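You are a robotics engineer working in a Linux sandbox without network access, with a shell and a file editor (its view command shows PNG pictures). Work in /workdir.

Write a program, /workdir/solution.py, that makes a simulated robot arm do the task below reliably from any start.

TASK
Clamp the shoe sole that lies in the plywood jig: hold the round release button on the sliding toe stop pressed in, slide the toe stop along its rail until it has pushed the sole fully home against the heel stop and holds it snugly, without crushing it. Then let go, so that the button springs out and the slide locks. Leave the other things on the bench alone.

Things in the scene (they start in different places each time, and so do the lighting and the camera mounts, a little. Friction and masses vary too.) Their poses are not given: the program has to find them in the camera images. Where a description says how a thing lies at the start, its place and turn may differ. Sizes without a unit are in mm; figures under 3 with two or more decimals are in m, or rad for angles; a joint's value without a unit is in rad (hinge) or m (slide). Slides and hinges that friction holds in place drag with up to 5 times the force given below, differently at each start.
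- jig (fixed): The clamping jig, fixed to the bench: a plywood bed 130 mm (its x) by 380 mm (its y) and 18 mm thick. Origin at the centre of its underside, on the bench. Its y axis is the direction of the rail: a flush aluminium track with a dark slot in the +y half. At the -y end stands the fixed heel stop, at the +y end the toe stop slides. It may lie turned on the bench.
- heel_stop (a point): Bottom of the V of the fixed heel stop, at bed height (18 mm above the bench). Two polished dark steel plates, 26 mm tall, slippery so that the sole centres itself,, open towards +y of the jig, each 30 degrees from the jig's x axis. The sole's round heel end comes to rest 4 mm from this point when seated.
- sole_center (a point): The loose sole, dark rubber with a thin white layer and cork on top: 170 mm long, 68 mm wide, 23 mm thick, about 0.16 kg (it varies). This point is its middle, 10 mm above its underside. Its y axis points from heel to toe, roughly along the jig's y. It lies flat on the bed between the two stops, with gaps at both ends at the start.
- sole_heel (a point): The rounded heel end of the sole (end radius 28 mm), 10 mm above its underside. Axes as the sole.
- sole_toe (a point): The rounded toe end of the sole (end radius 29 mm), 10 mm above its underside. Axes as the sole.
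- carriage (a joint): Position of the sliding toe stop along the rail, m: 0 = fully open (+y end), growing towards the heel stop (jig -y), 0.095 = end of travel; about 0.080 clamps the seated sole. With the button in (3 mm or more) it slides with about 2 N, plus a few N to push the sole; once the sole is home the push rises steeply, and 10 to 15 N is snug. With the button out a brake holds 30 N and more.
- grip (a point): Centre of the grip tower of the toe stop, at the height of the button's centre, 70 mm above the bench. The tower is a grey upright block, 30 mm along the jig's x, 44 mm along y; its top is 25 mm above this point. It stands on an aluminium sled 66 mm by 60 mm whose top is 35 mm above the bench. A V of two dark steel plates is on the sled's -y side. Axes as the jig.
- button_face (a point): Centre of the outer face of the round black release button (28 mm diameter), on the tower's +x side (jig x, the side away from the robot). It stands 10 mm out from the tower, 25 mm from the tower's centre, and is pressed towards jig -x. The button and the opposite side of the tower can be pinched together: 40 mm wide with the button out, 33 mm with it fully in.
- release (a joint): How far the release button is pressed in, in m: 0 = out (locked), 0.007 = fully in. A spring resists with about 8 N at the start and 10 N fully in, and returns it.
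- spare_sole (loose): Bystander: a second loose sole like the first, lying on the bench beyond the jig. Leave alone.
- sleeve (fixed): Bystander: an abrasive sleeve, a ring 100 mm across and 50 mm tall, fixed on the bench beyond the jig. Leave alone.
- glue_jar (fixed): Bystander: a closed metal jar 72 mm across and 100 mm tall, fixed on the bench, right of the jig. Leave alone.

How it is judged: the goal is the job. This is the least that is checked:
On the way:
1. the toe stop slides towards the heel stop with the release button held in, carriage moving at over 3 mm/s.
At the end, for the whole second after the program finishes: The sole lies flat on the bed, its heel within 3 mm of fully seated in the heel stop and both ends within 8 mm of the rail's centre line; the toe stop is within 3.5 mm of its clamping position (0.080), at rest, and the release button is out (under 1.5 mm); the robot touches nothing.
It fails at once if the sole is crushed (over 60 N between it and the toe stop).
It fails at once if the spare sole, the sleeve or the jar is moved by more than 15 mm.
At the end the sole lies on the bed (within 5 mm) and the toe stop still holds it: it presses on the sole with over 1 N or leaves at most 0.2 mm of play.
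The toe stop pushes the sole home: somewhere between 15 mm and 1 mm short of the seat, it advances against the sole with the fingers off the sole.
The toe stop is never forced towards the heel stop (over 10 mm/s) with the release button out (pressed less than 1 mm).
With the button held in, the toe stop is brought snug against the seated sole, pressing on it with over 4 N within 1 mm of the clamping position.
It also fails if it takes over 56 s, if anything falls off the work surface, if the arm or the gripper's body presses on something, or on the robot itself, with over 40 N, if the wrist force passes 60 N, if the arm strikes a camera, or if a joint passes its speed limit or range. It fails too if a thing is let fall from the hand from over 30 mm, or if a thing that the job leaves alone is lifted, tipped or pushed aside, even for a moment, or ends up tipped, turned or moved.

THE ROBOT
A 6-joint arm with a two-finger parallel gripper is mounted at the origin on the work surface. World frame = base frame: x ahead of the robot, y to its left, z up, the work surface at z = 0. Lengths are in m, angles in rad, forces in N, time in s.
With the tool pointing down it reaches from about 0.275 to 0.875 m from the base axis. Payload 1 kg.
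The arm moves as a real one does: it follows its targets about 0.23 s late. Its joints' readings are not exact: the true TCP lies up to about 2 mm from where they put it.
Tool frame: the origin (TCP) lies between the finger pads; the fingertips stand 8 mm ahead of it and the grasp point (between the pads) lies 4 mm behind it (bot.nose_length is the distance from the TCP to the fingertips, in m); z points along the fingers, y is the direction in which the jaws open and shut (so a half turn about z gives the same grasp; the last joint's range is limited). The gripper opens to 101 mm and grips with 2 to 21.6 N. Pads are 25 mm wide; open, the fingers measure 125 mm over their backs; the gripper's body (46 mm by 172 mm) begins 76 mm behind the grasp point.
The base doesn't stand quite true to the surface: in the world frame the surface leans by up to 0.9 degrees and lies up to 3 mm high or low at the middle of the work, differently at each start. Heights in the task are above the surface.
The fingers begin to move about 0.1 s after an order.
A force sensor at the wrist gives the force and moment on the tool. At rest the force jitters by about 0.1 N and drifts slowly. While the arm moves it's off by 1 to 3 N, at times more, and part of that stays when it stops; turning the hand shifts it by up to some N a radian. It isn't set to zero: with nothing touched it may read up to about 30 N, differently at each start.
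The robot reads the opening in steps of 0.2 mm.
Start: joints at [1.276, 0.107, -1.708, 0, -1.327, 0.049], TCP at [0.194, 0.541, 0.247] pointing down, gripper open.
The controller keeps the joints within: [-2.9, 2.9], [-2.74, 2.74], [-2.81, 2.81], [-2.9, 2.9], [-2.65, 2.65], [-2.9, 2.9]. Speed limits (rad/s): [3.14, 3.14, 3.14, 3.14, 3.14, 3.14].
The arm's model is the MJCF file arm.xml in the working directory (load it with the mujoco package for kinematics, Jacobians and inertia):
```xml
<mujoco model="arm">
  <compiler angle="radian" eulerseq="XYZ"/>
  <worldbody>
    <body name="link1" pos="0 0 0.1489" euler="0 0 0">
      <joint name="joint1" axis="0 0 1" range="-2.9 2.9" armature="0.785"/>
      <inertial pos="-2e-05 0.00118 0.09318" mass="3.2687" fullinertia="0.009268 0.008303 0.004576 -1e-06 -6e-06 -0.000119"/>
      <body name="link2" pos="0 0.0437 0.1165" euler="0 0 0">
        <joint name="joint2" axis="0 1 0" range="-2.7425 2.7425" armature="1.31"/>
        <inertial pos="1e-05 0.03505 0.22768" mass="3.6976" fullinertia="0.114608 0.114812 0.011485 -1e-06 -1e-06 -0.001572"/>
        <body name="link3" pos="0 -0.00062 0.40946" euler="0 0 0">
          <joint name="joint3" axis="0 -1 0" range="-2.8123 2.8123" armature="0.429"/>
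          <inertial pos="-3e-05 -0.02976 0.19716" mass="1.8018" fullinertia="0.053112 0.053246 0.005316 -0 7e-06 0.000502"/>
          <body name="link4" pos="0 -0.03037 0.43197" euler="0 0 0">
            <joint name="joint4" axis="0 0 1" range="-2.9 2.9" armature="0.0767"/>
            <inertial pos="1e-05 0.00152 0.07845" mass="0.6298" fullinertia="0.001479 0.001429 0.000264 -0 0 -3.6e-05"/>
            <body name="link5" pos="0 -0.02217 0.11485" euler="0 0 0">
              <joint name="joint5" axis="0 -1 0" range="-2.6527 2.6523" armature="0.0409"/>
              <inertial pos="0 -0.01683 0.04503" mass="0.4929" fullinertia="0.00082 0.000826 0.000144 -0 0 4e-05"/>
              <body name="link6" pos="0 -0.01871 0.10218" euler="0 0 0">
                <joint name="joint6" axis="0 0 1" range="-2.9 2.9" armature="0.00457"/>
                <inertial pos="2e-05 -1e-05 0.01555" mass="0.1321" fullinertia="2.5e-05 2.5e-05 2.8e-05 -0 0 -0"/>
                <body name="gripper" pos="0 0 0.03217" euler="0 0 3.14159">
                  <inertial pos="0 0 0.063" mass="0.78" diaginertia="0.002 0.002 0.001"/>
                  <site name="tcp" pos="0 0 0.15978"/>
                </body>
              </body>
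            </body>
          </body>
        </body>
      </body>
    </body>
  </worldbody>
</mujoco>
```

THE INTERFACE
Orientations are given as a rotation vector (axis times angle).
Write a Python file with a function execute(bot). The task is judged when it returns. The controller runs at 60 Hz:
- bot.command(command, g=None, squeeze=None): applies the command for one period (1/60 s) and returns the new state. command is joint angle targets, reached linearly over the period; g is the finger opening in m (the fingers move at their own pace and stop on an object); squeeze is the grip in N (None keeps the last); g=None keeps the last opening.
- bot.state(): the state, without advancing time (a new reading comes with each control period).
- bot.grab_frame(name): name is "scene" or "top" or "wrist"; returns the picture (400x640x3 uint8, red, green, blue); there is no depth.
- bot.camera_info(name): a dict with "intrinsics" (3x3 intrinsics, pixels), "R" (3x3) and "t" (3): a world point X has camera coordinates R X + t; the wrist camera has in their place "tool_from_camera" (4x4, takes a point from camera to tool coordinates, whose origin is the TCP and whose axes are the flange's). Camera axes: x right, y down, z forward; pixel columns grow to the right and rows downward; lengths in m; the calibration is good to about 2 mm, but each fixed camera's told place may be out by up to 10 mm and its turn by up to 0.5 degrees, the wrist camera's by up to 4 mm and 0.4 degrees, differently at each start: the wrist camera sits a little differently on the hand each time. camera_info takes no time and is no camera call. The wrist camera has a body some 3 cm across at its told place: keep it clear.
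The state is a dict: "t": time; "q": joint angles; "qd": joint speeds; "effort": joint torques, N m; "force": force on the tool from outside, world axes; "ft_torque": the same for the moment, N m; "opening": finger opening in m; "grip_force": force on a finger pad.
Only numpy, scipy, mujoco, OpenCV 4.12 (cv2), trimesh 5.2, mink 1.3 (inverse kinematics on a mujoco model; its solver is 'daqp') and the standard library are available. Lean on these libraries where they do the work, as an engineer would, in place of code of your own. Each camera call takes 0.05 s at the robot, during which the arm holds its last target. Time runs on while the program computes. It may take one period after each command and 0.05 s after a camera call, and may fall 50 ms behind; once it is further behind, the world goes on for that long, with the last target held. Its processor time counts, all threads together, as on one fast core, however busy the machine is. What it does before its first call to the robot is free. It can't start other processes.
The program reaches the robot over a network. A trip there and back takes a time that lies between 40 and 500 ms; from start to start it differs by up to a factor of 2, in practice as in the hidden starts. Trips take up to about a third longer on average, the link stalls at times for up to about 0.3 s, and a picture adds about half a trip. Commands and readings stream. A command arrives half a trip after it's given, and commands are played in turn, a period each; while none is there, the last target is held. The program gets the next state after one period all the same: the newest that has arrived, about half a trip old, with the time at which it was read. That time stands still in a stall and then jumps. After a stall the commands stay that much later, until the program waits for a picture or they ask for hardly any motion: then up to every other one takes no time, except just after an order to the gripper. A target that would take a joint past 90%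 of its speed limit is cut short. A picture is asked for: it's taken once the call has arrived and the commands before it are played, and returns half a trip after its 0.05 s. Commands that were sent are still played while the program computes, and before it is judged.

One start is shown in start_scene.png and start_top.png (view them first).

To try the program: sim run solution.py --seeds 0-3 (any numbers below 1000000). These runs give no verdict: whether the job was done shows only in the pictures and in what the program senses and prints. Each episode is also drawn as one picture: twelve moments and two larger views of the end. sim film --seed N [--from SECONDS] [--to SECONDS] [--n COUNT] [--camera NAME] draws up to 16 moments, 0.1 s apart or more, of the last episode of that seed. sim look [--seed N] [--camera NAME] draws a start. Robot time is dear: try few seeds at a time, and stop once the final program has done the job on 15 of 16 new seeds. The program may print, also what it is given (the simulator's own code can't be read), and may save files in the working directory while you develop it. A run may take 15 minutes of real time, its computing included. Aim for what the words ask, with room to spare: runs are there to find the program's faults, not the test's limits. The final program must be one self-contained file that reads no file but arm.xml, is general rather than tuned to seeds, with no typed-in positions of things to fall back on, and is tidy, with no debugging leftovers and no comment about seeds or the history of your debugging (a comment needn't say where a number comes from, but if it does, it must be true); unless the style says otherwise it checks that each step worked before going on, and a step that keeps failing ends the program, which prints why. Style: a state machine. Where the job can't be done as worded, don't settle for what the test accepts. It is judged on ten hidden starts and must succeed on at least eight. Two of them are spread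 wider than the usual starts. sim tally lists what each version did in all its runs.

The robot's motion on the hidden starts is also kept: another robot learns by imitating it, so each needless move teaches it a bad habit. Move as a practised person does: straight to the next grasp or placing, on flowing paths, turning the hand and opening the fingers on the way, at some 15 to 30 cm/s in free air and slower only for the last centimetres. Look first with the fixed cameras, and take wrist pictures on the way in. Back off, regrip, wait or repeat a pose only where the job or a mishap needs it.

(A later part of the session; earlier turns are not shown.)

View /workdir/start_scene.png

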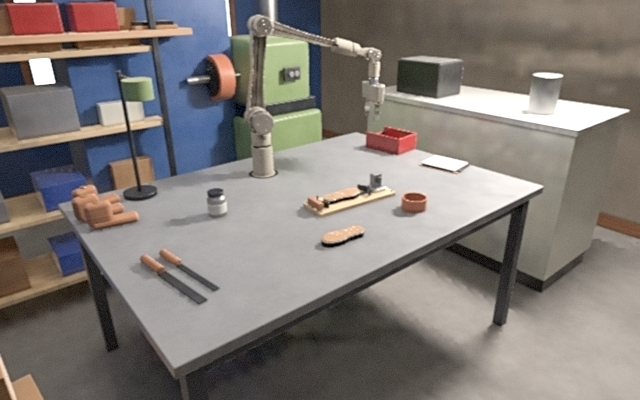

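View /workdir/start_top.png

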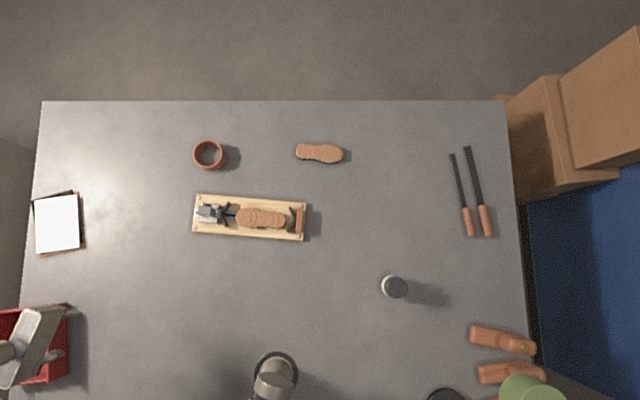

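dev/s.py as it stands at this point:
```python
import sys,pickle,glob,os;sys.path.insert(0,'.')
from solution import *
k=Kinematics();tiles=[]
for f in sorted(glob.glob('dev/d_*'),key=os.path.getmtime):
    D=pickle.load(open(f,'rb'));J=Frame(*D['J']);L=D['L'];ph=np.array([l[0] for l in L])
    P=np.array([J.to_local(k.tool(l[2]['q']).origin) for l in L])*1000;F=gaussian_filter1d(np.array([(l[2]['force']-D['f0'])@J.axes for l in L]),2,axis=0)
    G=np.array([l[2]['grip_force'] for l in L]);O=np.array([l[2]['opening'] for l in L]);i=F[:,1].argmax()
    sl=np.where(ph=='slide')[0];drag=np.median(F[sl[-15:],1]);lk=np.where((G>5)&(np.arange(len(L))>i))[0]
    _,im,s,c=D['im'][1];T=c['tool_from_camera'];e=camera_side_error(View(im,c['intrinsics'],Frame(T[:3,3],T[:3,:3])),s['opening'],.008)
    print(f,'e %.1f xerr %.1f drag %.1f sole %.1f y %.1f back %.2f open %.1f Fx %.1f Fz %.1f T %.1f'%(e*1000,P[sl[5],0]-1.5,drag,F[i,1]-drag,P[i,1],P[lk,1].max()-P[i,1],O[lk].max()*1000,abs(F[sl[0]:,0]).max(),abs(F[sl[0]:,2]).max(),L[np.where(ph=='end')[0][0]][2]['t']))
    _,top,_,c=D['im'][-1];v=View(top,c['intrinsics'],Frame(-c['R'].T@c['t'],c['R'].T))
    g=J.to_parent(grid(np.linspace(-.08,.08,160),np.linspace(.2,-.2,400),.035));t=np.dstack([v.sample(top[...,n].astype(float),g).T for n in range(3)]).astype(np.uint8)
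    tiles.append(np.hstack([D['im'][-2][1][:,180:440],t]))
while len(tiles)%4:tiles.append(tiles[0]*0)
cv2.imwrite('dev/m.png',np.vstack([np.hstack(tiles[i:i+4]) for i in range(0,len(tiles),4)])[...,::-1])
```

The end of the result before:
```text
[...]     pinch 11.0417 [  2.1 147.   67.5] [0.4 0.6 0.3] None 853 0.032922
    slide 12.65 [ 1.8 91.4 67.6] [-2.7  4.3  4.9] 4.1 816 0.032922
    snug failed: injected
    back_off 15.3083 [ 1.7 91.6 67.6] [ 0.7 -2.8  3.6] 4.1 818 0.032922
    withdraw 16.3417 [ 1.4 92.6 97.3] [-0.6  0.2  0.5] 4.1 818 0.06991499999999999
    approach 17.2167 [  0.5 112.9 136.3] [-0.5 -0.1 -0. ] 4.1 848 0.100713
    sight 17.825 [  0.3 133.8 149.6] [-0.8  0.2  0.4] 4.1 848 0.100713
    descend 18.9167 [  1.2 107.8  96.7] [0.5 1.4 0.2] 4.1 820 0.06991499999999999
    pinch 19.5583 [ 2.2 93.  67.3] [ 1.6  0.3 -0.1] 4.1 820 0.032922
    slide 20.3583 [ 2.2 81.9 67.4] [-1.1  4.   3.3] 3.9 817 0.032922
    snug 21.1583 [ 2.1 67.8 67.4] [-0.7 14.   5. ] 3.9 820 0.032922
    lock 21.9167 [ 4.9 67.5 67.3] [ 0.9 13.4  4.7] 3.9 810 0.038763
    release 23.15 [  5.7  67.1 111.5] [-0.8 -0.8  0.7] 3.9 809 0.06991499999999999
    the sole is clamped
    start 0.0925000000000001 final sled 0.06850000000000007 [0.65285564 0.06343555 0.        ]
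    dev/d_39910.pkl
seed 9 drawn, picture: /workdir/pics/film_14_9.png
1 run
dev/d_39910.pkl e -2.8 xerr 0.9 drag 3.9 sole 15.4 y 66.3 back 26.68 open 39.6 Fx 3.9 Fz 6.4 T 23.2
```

```bash
cd /workdir; rm -f dev/d_*; cat solution.py dev/tail.py > dev/run.py; sim run dev/run.py --seeds 100-107 | grep -vE '^    (descend|pinch|slide|snug|lock|release) [0-9]|drawn|printed'; python dev/s.py
```

View /workdir/dev/m.png

```text
seed 100: ran (12.2 s, 0.12 s of it while the program computed)
  peaks (forces smoothed over 0.04 s; joint_speed as a share of its limit): {'wrist_N': 14.04, 'joint_speed': 0.22}
    the sole is clamped
    start 0.13100000000000014 final sled 0.06850000000000007 [ 0.53816481 -0.01055666  0.        ]
    dev/d_53754.pkl
seed 101: ran (11.95 s, 0.13 s of it while the program computed)
  peaks (forces smoothed over 0.04 s; joint_speed as a share of its limit): {'wrist_N': 20.2, 'joint_speed': 0.24}
    the sole is clamped
    start 0.12450000000000012 final sled 0.06900000000000008 [0.65025321 0.05008947 0.        ]
    dev/d_87727.pkl
seed 102: ran (12.22 s, 0.18 s of it while the program computed)
  peaks (forces smoothed over 0.04 s; joint_speed as a share of its limit): {'wrist_N': 17.14, 'joint_speed': 0.21}
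    the sole is clamped
    start 0.12300000000000012 final sled 0.06950000000000008 [0.57217392 0.03628299 0.        ]
    dev/d_11712.pkl
seed 103: ran (13.18 s, 0.13 s of it while the program computed)
  peaks (forces smoothed over 0.04 s; joint_speed as a share of its limit): {'wrist_N': 23.21, 'joint_speed': 0.33}
    the sole is clamped
    start 0.13100000000000014 final sled 0.07000000000000008 [ 0.45324774 -0.0706271   0.        ]
    dev/d_65783.pkl
seed 104: ran (11.94 s, 0.15 s of it while the program computed)
  peaks (forces smoothed over 0.04 s; joint_speed as a share of its limit): {'wrist_N': 16.08, 'joint_speed': 0.19}
    the sole is clamped
    start 0.13150000000000014 final sled 0.06750000000000007 [0.55189742 0.08501827 0.        ]
    dev/d_76092.pkl
seed 105: ran (11.54 s, 0.13 s of it while the program computed)
  peaks (forces smoothed over 0.04 s; joint_speed as a share of its limit): {'wrist_N': 18.4, 'joint_speed': 0.24}
    the sole is clamped
    start 0.13100000000000014 final sled 0.06700000000000007 [0.51115085 0.02372438 0.        ]
    dev/d_85200.pkl
seed 106: ran (13.82 s, 0.13 s of it while the program computed)
  peaks (forces smoothed over 0.04 s; joint_speed as a share of its limit): {'wrist_N': 22.54, 'joint_speed': 0.28}
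    the sole is clamped
    start 0.14050000000000015 final sled 0.06850000000000007 [ 0.4693374  -0.20095314  0.        ]
    dev/d_5919.pkl
seed 107: ran (11.98 s, 0.16 s of it while the program computed)
  peaks (forces smoothed over 0.04 s; joint_speed as a share of its limit): {'wrist_N': 18.14, 'joint_speed': 0.27}
    the sole is clamped
    start 0.14450000000000016 final sled 0.07000000000000008 [0.59946143 0.09017838 0.        ]
    dev/d_57146.pkl
8 run
dev/d_87727.pkl e -1.4 xerr -1.7 drag 7.0 sole 13.3 y 68.6 back 0.10 open 39.8 Fx 5.6 Fz 5.3 T 9.6
dev/d_11712.pkl e -0.7 xerr -1.2 drag 3.5 sole 13.7 y 67.8 back 0.06 open 39.8 Fx 5.1 Fz 6.1 T 9.8
dev/d_65783.pkl e -3.0 xerr -0.7 drag 8.7 sole 13.3 y 68.2 back 0.13 open 39.6 Fx 4.2 Fz 10.0 T 10.5
dev/d_53754.pkl e -0.8 xerr -1.3 drag 1.5 sole 11.5 y 68.0 back 0.07 open 39.8 Fx 5.5 Fz 6.5 T 9.7
dev/d_85200.pkl e -4.4 xerr 0.0 drag 6.8 sole 11.9 y 66.3 back 0.09 open 40.2 Fx 3.6 Fz 5.4 T 9.2
dev/d_76092.pkl e -0.1 xerr -0.5 drag 5.2 sole 10.9 y 67.7 back 0.10 open 40.2 Fx 2.8 Fz 5.0 T 9.6
dev/d_57146.pkl e -2.0 xerr 0.5 drag 4.4 sole 13.7 y 68.0 back 0.03 open 39.8 Fx 4.3 Fz 5.2 T 9.5
dev/d_5919.pkl e -1.5 xerr -0.8 drag 7.6 sole 12.3 y 67.9 back 0.11 open 40.2 Fx 5.1 Fz 9.7 T 11.1
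```

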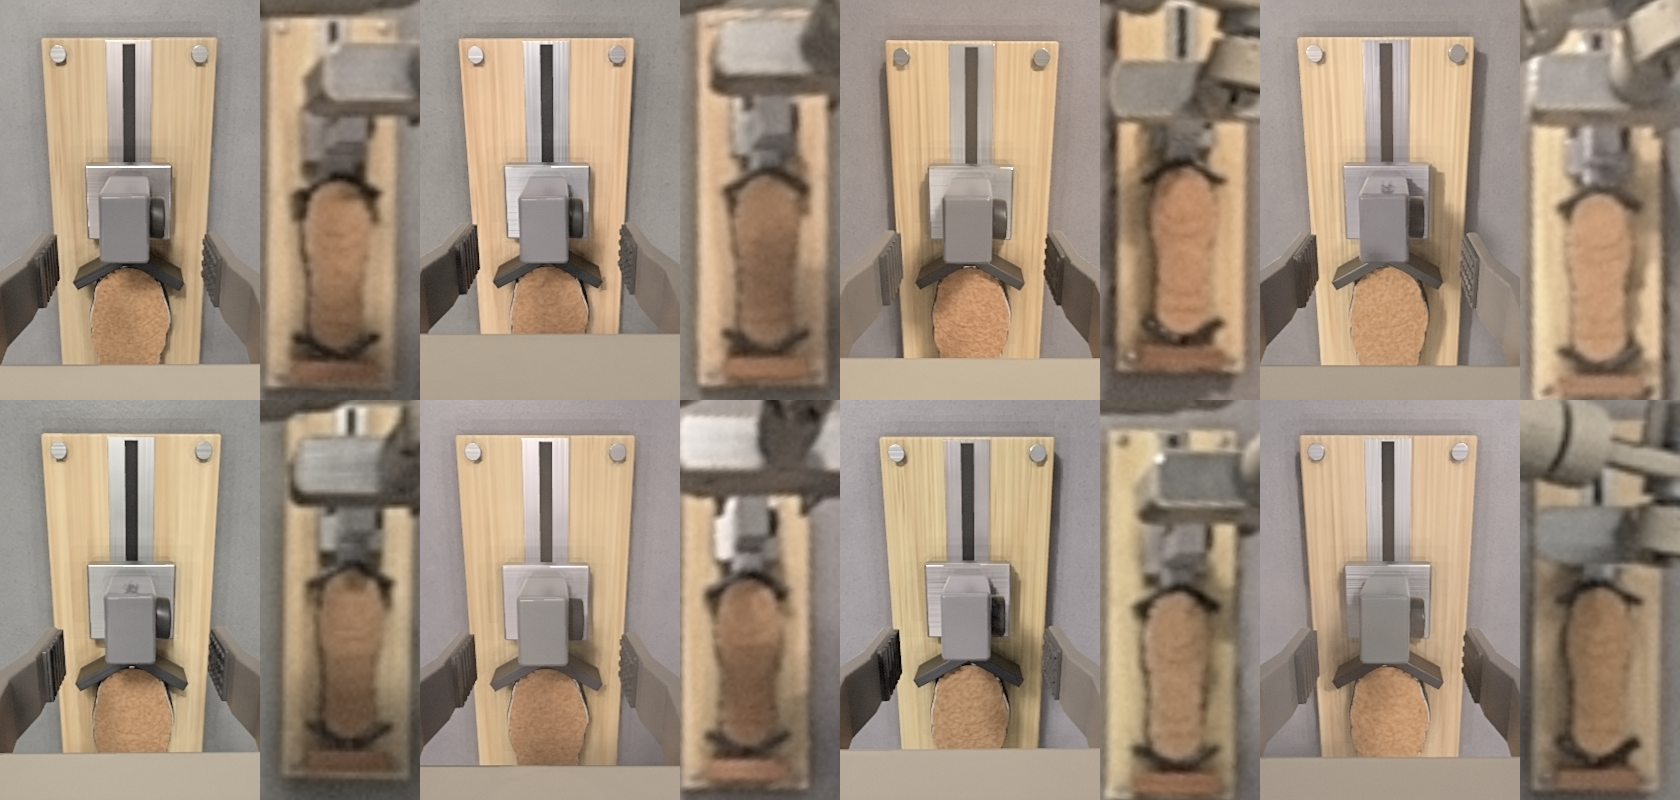

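```bash
cd /workdir; sim run solution.py --seeds 108-115 | grep -vE 'drawn|printed'; python - <<'E'
import cv2,glob,numpy as np
t=[cv2.resize(cv2.imread(sorted(glob.glob(f'pics/film_*_{s}.png'))[-1])[675:],None,fx=.8,fy=.8,interpolation=cv2.INTER_AREA) for s in range(108,116)]
cv2.imwrite('dev/m.png',np.vstack([np.hstack(t[i:i+2]) for i in range(0,8,2)]))
E
sim tally; sed -n '1,45p;280,470p' solution.py
```

View /workdir/dev/m.png

```text
seed 108: ran (11.12 s, 0.09 s of it while the program computed)
  peaks (forces smoothed over 0.04 s; joint_speed as a share of its limit): {'wrist_N': 16.31, 'joint_speed': 0.23}
    the sole is clamped
seed 109: ran (11.7 s, 0.11 s of it while the program computed)
  peaks (forces smoothed over 0.04 s; joint_speed as a share of its limit): {'wrist_N': 18.38, 'joint_speed': 0.21}
    the sole is clamped
seed 110: ran (11.68 s, 0.08 s of it while the program computed)
  peaks (forces smoothed over 0.04 s; joint_speed as a share of its limit): {'wrist_N': 20.99, 'joint_speed': 0.24}
    the sole is clamped
seed 111: ran (11.27 s, 0.1 s of it while the program computed)
  peaks (forces smoothed over 0.04 s; joint_speed as a share of its limit): {'wrist_N': 18.89, 'joint_speed': 0.29}
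    the sole is clamped
seed 112: ran (11.31 s, 0.1 s of it while the program computed)
  peaks (forces smoothed over 0.04 s; joint_speed as a share of its limit): {'wrist_N': 16.91, 'joint_speed': 0.21}
    the sole is clamped
seed 113: ran (11.68 s, 0.09 s of it while the program computed)
  peaks (forces smoothed over 0.04 s; joint_speed as a share of its limit): {'wrist_N': 18.08, 'joint_speed': 0.3}
    the sole is clamped
seed 114: ran (11.83 s, 0.09 s of it while the program computed)
  peaks (forces smoothed over 0.04 s; joint_speed as a share of its limit): {'wrist_N': 22.56, 'joint_speed': 0.31}
    the sole is clamped
seed 115: ran (12.02 s, 0.12 s of it while the program computed)
  peaks (forces smoothed over 0.04 s; joint_speed as a share of its limit): {'wrist_N': 19.51, 'joint_speed': 0.27}
    the sole is clamped
8 run
version 1, dev/p0.py: 2 runs, on seeds 0-1; peak wrist force 0 N, highest fall 0 mm, largest shift of a thing to be left alone 0 mm
version 2, dev/p1.py: 3 runs, on seeds 0-2; peak wrist force 2 N, highest fall 0 mm, largest shift of a thing to be left alone 0 mm
version 3, dev/p2.py: 2 runs, on seeds 3-4; peak wrist force 24 N, highest fall 0 mm, largest shift of a thing to be left alone 0 mm
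version 4, dev/run.py: 2 runs, on seeds 1-2; peak wrist force 21 N, highest fall 0 mm, largest shift of a thing to be left alone 0 mm
version 5, dev/run.py: 4 runs, on seeds 5-8; peak wrist force 20 N, highest fall 0 mm, largest shift of a thing to be left alone 0 mm
version 6, dev/fault.py: 1 runs, on seeds 9; peak wrist force 20 N, highest fall 0 mm, largest shift of a thing to be left alone 0 mm
version 7, dev/run.py: 8 runs, on seeds 100-107; peak wrist force 23 N, highest fall 0 mm, largest shift of a thing to be left alone 0 mm
version 8, solution.py as it stands: 8 runs, on seeds 108-115; peak wrist force 23 N, highest fall 0 mm, largest shift of a thing to be left alone 0 mm
"""Clamp the sole in the jig: pinch the release button, slide the toe stop snug, let go.

The top camera finds the jig, one wrist picture on the way in finds the toe stop, and the
wrist force tells when the sole is home. Lengths are in m, forces in N, times in s.
"""
from collections import Counter, deque, namedtuple

import cv2
import mujoco
import numpy as np
from scipy.ndimage import gaussian_filter1d, map_coordinates
from scipy.optimize import least_squares
from scipy.spatial.transform import Rotation, Slerp

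DT = 1 / 60

# The jig's dimensions, in its own frame.
BED_HALF_X, BED_HALF_Y, BED_TOP = 0.065, 0.190, 0.018
SLED_HALF_Y, SLED_TOP = 0.030, 0.035
TOWER_HALF_X, BUTTON_Z = 0.015, 0.070
PINCH_IN, PINCH_OUT = 0.033, 0.040
CLAMP_Y = 0.067             # the tower's centre with a seated sole between the stops
CLAMP_TOLERANCE = 0.004

LOOK_FROM = (0.0, 0.135, 0.150)     # TCP in the jig frame: the camera is over the bed's toe end
HAND_AXES = np.array([[0.0, 1, 0], [1, 0, 0], [0, 0, -1]])      # down, jaws across the rail
GRASP_BEHIND_TCP = 0.004
CLEAR_Z = 0.135             # TCP height at which the fingers clear the tower
WIDE_OPEN, READY_OPEN, SHUT = 0.101, 0.070, 0.020
SQUEEZE = 21.6

TRAVEL_SPEED, NEAR_SPEED, SLIDE_SPEED = 0.30, 0.16, 0.06
SLIDE_ACCELERATION = 0.2
SNUG = 13.0                 # push on the sole, over and above the drag of the slide
PUSH_RATE = 1.3             # N/s by which the push grows, per N still missing
MAX_PUSH = 32.0
JOINT_STIFFNESS = 350.0     # N m/rad, roughly, of the three main joints
ATTEMPTS = 3


class StepFailed(Exception):
    """A step's check did not pass; the message says why."""


class Frame(namedtuple("Frame", "origin axes")):
        self.tower_y = None
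        self.free_force = None      # what the wrist reads with nothing touched
        self.drag = None            # push that keeps the toe stop sliding

    def run(self):
        after_failure = {
            self.locate: self.locate,
            self.approach: self.locate,
            self.sight: self.sight,
            self.descend: self.withdraw,
            self.pinch: self.withdraw,
            self.slide: self.back_off,
            self.snug: self.back_off,
            self.lock: self.back_off,
        }
        failures = Counter()
        state = self.locate
        while state:
            try:
                state = state()
            except StepFailed as reason:
                print(f"{state.__name__} failed: {reason}")
                failures[state] += 1
                if failures[state] == ATTEMPTS or state not in after_failure:
                    print("giving up")
                    self.let_go()
                    return
                state = after_failure[state]
        print("the sole is clamped")

    # States

    def locate(self):
        info = self.bot.camera_info("top")
        camera = Frame(-info["R"].T @ info["t"], info["R"].T)
        self.jig = find_jig(View(self.bot.grab_frame("top"), info["intrinsics"], camera))
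        return self.approach

    def approach(self):
        goal = self.jig.to_parent(LOOK_FROM)
        start = self.arm.target.origin
        via = np.r_[goal[:2], start[2]]
        self.arm.set_opening(WIDE_OPEN)
        self.arm.move(goal, TRAVEL_SPEED, self.jig.axes @ HAND_AXES, via, ramp=0.7)
        return self.sight

    def sight(self):
        self.arm.hold(0.25)     # the arm trails its targets, and the picture needs a known pose
        view = self.arm.wrist_view()
        self.jig = fit_bed(view, self.jig)
        self.tower_y = find_sled(view, self.jig)
        return self.descend

    def descend(self):
        def expect_free():
            if np.linalg.norm(self.load) > 10:
                raise StepFailed("the fingers met something on the way down")

        self.free_force = self.arm.force
        grasp = [PINCH_IN / 2 - TOWER_HALF_X, self.tower_y, BUTTON_Z - GRASP_BEHIND_TCP]
        self.arm.set_opening(READY_OPEN)
        self.arm.move(self.jig.to_parent(grasp), NEAR_SPEED, self.jig.axes @ HAND_AXES,
                      ramp=0.5, watch=expect_free)
        return self.pinch

    def pinch(self):
        self.arm.set_opening(SHUT)
        if not self.arm.hold(2.0, until=self.button_in):
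            raise StepFailed(f"the button is not in (opening {self.opening * 1000:.1f} mm)")
        if abs(self.hand[2] + GRASP_BEHIND_TCP - BUTTON_Z) > 0.008:
            raise StepFailed("the pads are not level with the button")
        return self.slide

    def slide(self):
        """Run up to the clamping position, measuring the drag and slowing for the last push."""
        stiffness = self.stiffness()
        creep = PUSH_RATE * SNUG / stiffness
        start_y, speed, pushes = self.hand[1], 0.0, []
        self.drag = 0.0
        while True:
            # The arm is springy: the target has to lead the hand by drag / stiffness.
            left = max(self.aim[1] - CLAMP_Y + self.drag / stiffness, 0)
            if left == 0 and len(pushes) >= 5:
                return self.snug
            braking = np.sqrt(creep ** 2 + 2 * SLIDE_ACCELERATION * left)
            speed = min(speed + SLIDE_ACCELERATION * DT, SLIDE_SPEED, braking)
            self.advance(speed)
            if self.hand[1] < start_y - 0.002:
                pushes.append(self.load[1])
                self.drag = np.median(pushes)

    def snug(self):
        """Push on, the slower the nearer the force is to snug: the readings come late."""
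        stiffness = self.stiffness()
        for _ in range(round(6.0 / DT)):
            missing = self.drag + SNUG - self.load[1]
            short = self.hand[1] - CLAMP_Y
            if short < -2 * CLAMP_TOLERANCE:
                raise StepFailed("the hand passed the clamping position without meeting the sole")
            if missing < 3.0:       # the targets already under way add the rest
                if short > CLAMP_TOLERANCE:
                    raise StepFailed(f"the sole sticks {short * 1000:.1f} mm short of home")
                return self.lock
            self.advance(PUSH_RATE * min(missing, SNUG) / stiffness)
        raise StepFailed("the push does not rise to snug")

    def lock(self):
        """Let the button out between the pads, which keep pushing until the brake holds."""
        clamped = self.hand
        # The slide's own drag holds part of the sole's pressure, the lightened grip the rest.
        push = np.clip(SNUG - self.drag, 2.0, 8.0)
        opening = PINCH_OUT - 0.0006
        eased = clamped + [(opening - PINCH_IN) / 2, -push / self.stiffness(), 0]
        self.arm.move(self.jig.to_parent(eased), NEAR_SPEED, ramp=0.2)
        self.arm.set_opening(opening)
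        if not self.arm.hold(1.5, until=self.button_out):
            raise StepFailed("the button does not spring out")
        if self.hand[1] > clamped[1] + 0.001:
            raise StepFailed("the toe stop ran back before it locked")
        return self.release

    def release(self):
        self.let_go()
        if not self.arm.hold(1.5, until=lambda: self.hand[2] > CLEAR_Z - 0.025):
            raise StepFailed("the hand does not come clear of the toe stop")
        return None

    def withdraw(self):
        self.let_go()
        return self.approach

    def back_off(self):
        """Draw the toe stop back from the sole and take a fresh grip."""
        self.arm.set_opening(SHUT)
        if self.arm.hold(1.5, until=self.button_in):
            x, y, z = self.hand
            self.arm.move(self.jig.to_parent([x, min(y + 0.025, self.tower_y), z]), SLIDE_SPEED)
            self.arm.hold(0.6)
        return self.withdraw

    # Readings and moves that the states share; vectors are in the jig frame

    @property
    def hand(self):
        return self.jig.to_local(self.arm.tool.origin)

    @property
    def aim(self):
        return self.jig.to_local(self.arm.target.origin)

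    @property
    def load(self):
        return (self.arm.force - self.free_force) @ self.jig.axes

    @property
    def opening(self):
        return self.arm.state["opening"]

    def stiffness(self):
        return self.arm.kinematics.stiffness(self.arm.q, self.jig.axes[:, 1])

    def button_in(self):
        return abs(self.opening - PINCH_IN) < 0.0015 and self.arm.state["grip_force"] > 14

    def button_out(self):
        """The button has followed the opening pad all the way and still presses on it."""
        return self.opening > PINCH_OUT - 0.0013 and self.arm.state["grip_force"] > 1

    def advance(self, speed):
        """One period's move towards the heel stop, giving way in x and z to follow the rail."""
        if not self.button_in():
            raise StepFailed("the grip on the button is lost")
        if np.linalg.norm(self.load) > MAX_PUSH:
            raise StepFailed("the toe stop is jammed")
        velocity = 2.0 * (self.hand - self.aim)
        velocity[1] = -speed
        self.arm.step(self.jig.to_parent(self.aim + velocity * DT))

    def let_go(self):
        """Take the load off the arm, so that it does not spring forward, then open and lift."""
        if self.arm.target.origin[2] < CLEAR_Z - 0.001:
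            x, y, z = self.arm.tool.origin
            self.arm.move(np.array([x, y, z]), NEAR_SPEED, ramp=0.15)
            self.arm.set_opening(READY_OPEN)
            self.arm.hold(0.05)
            self.arm.move(np.array([x, y, CLEAR_Z]), NEAR_SPEED)


def execute(bot):
    ClampSole(bot).run()
```

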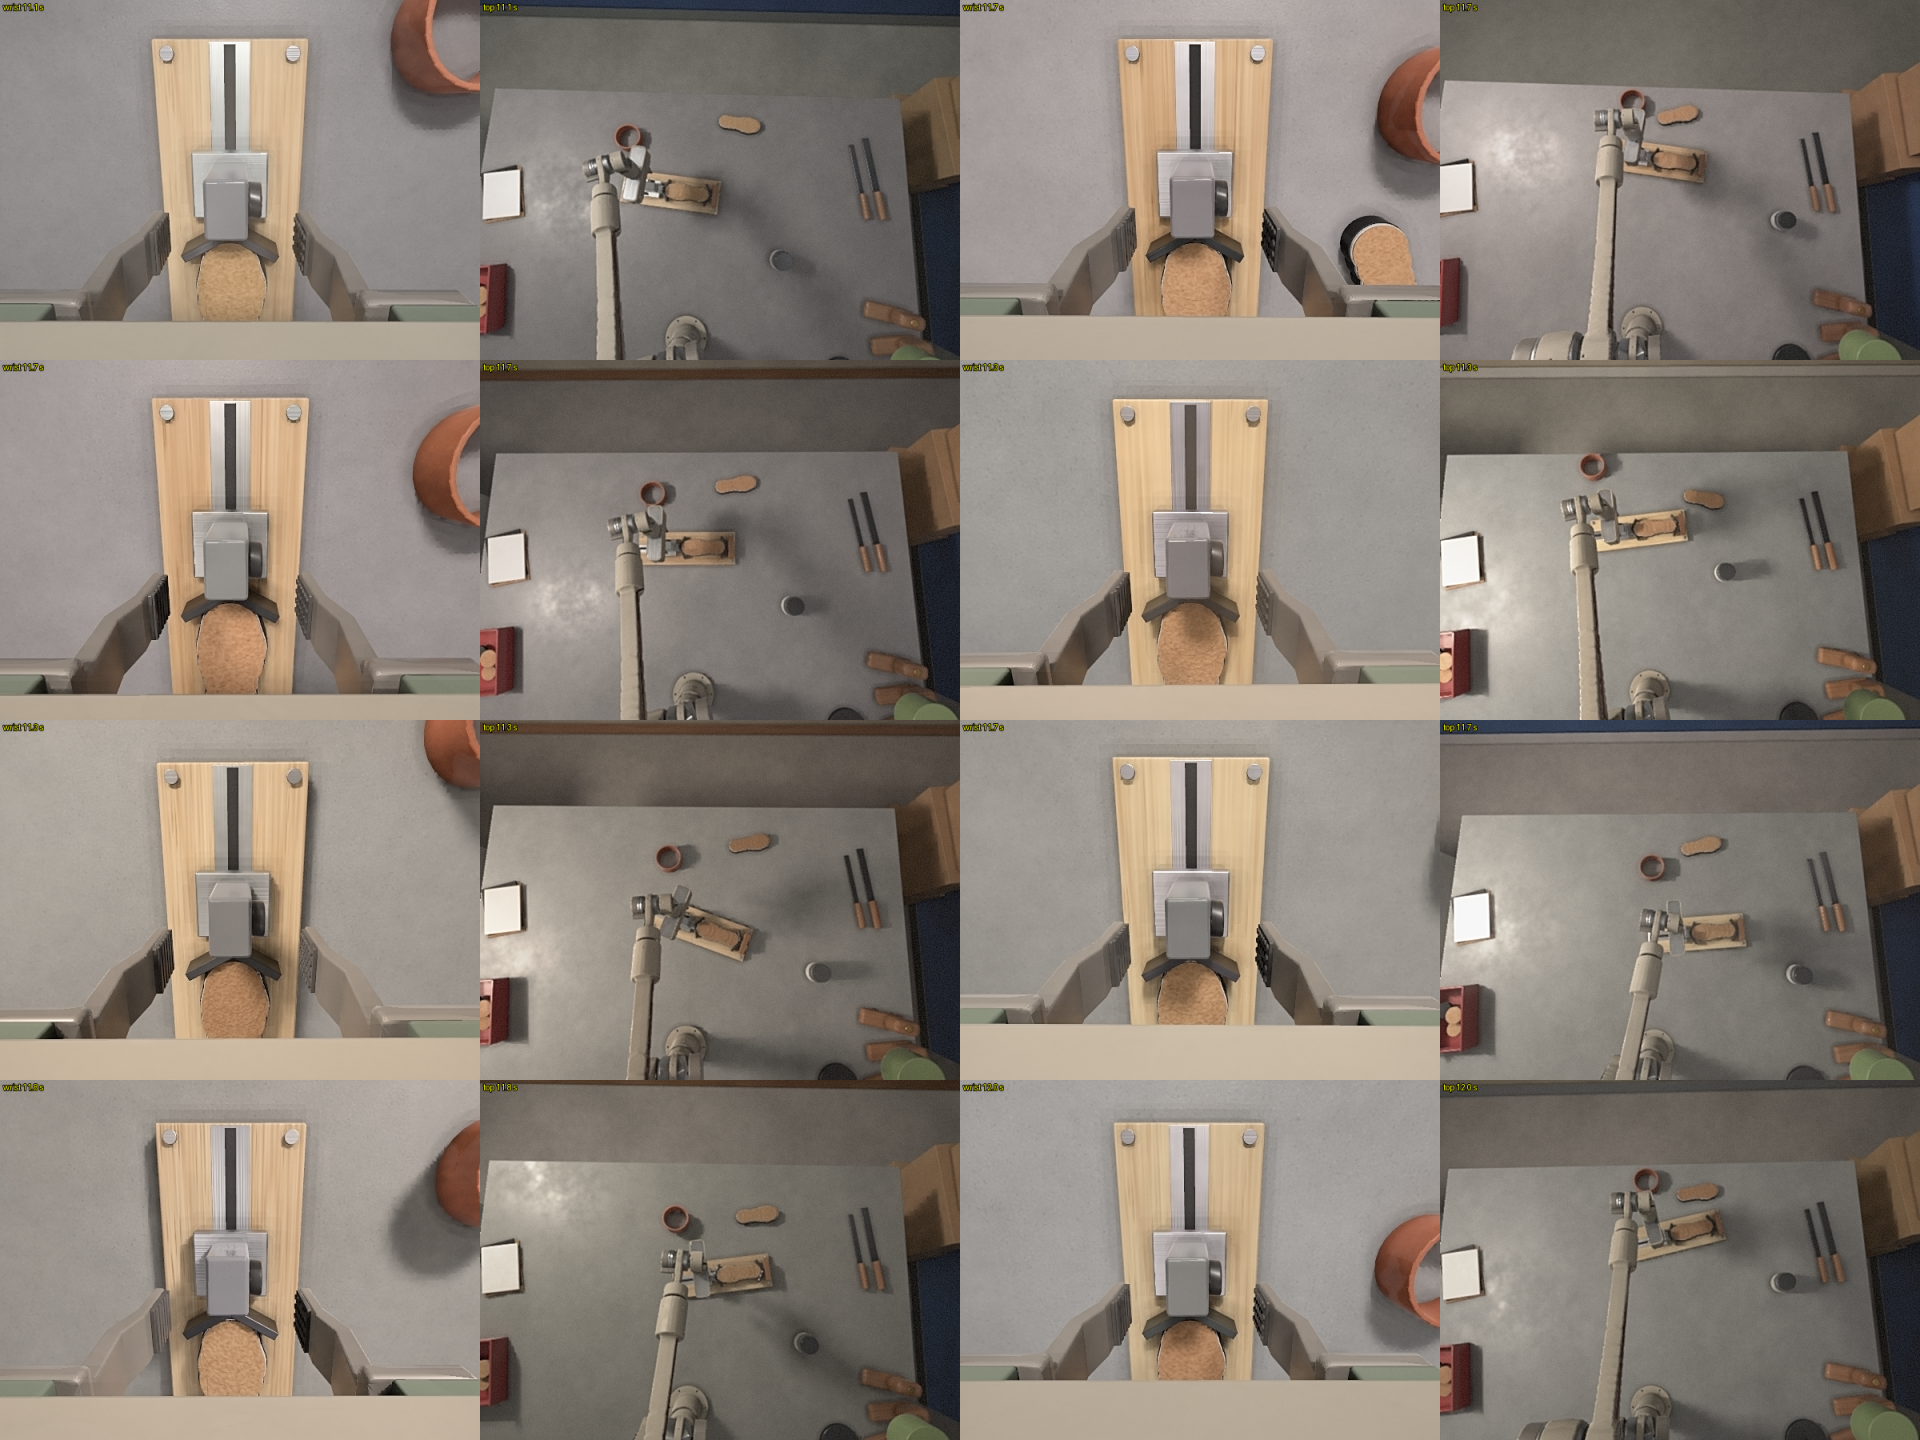

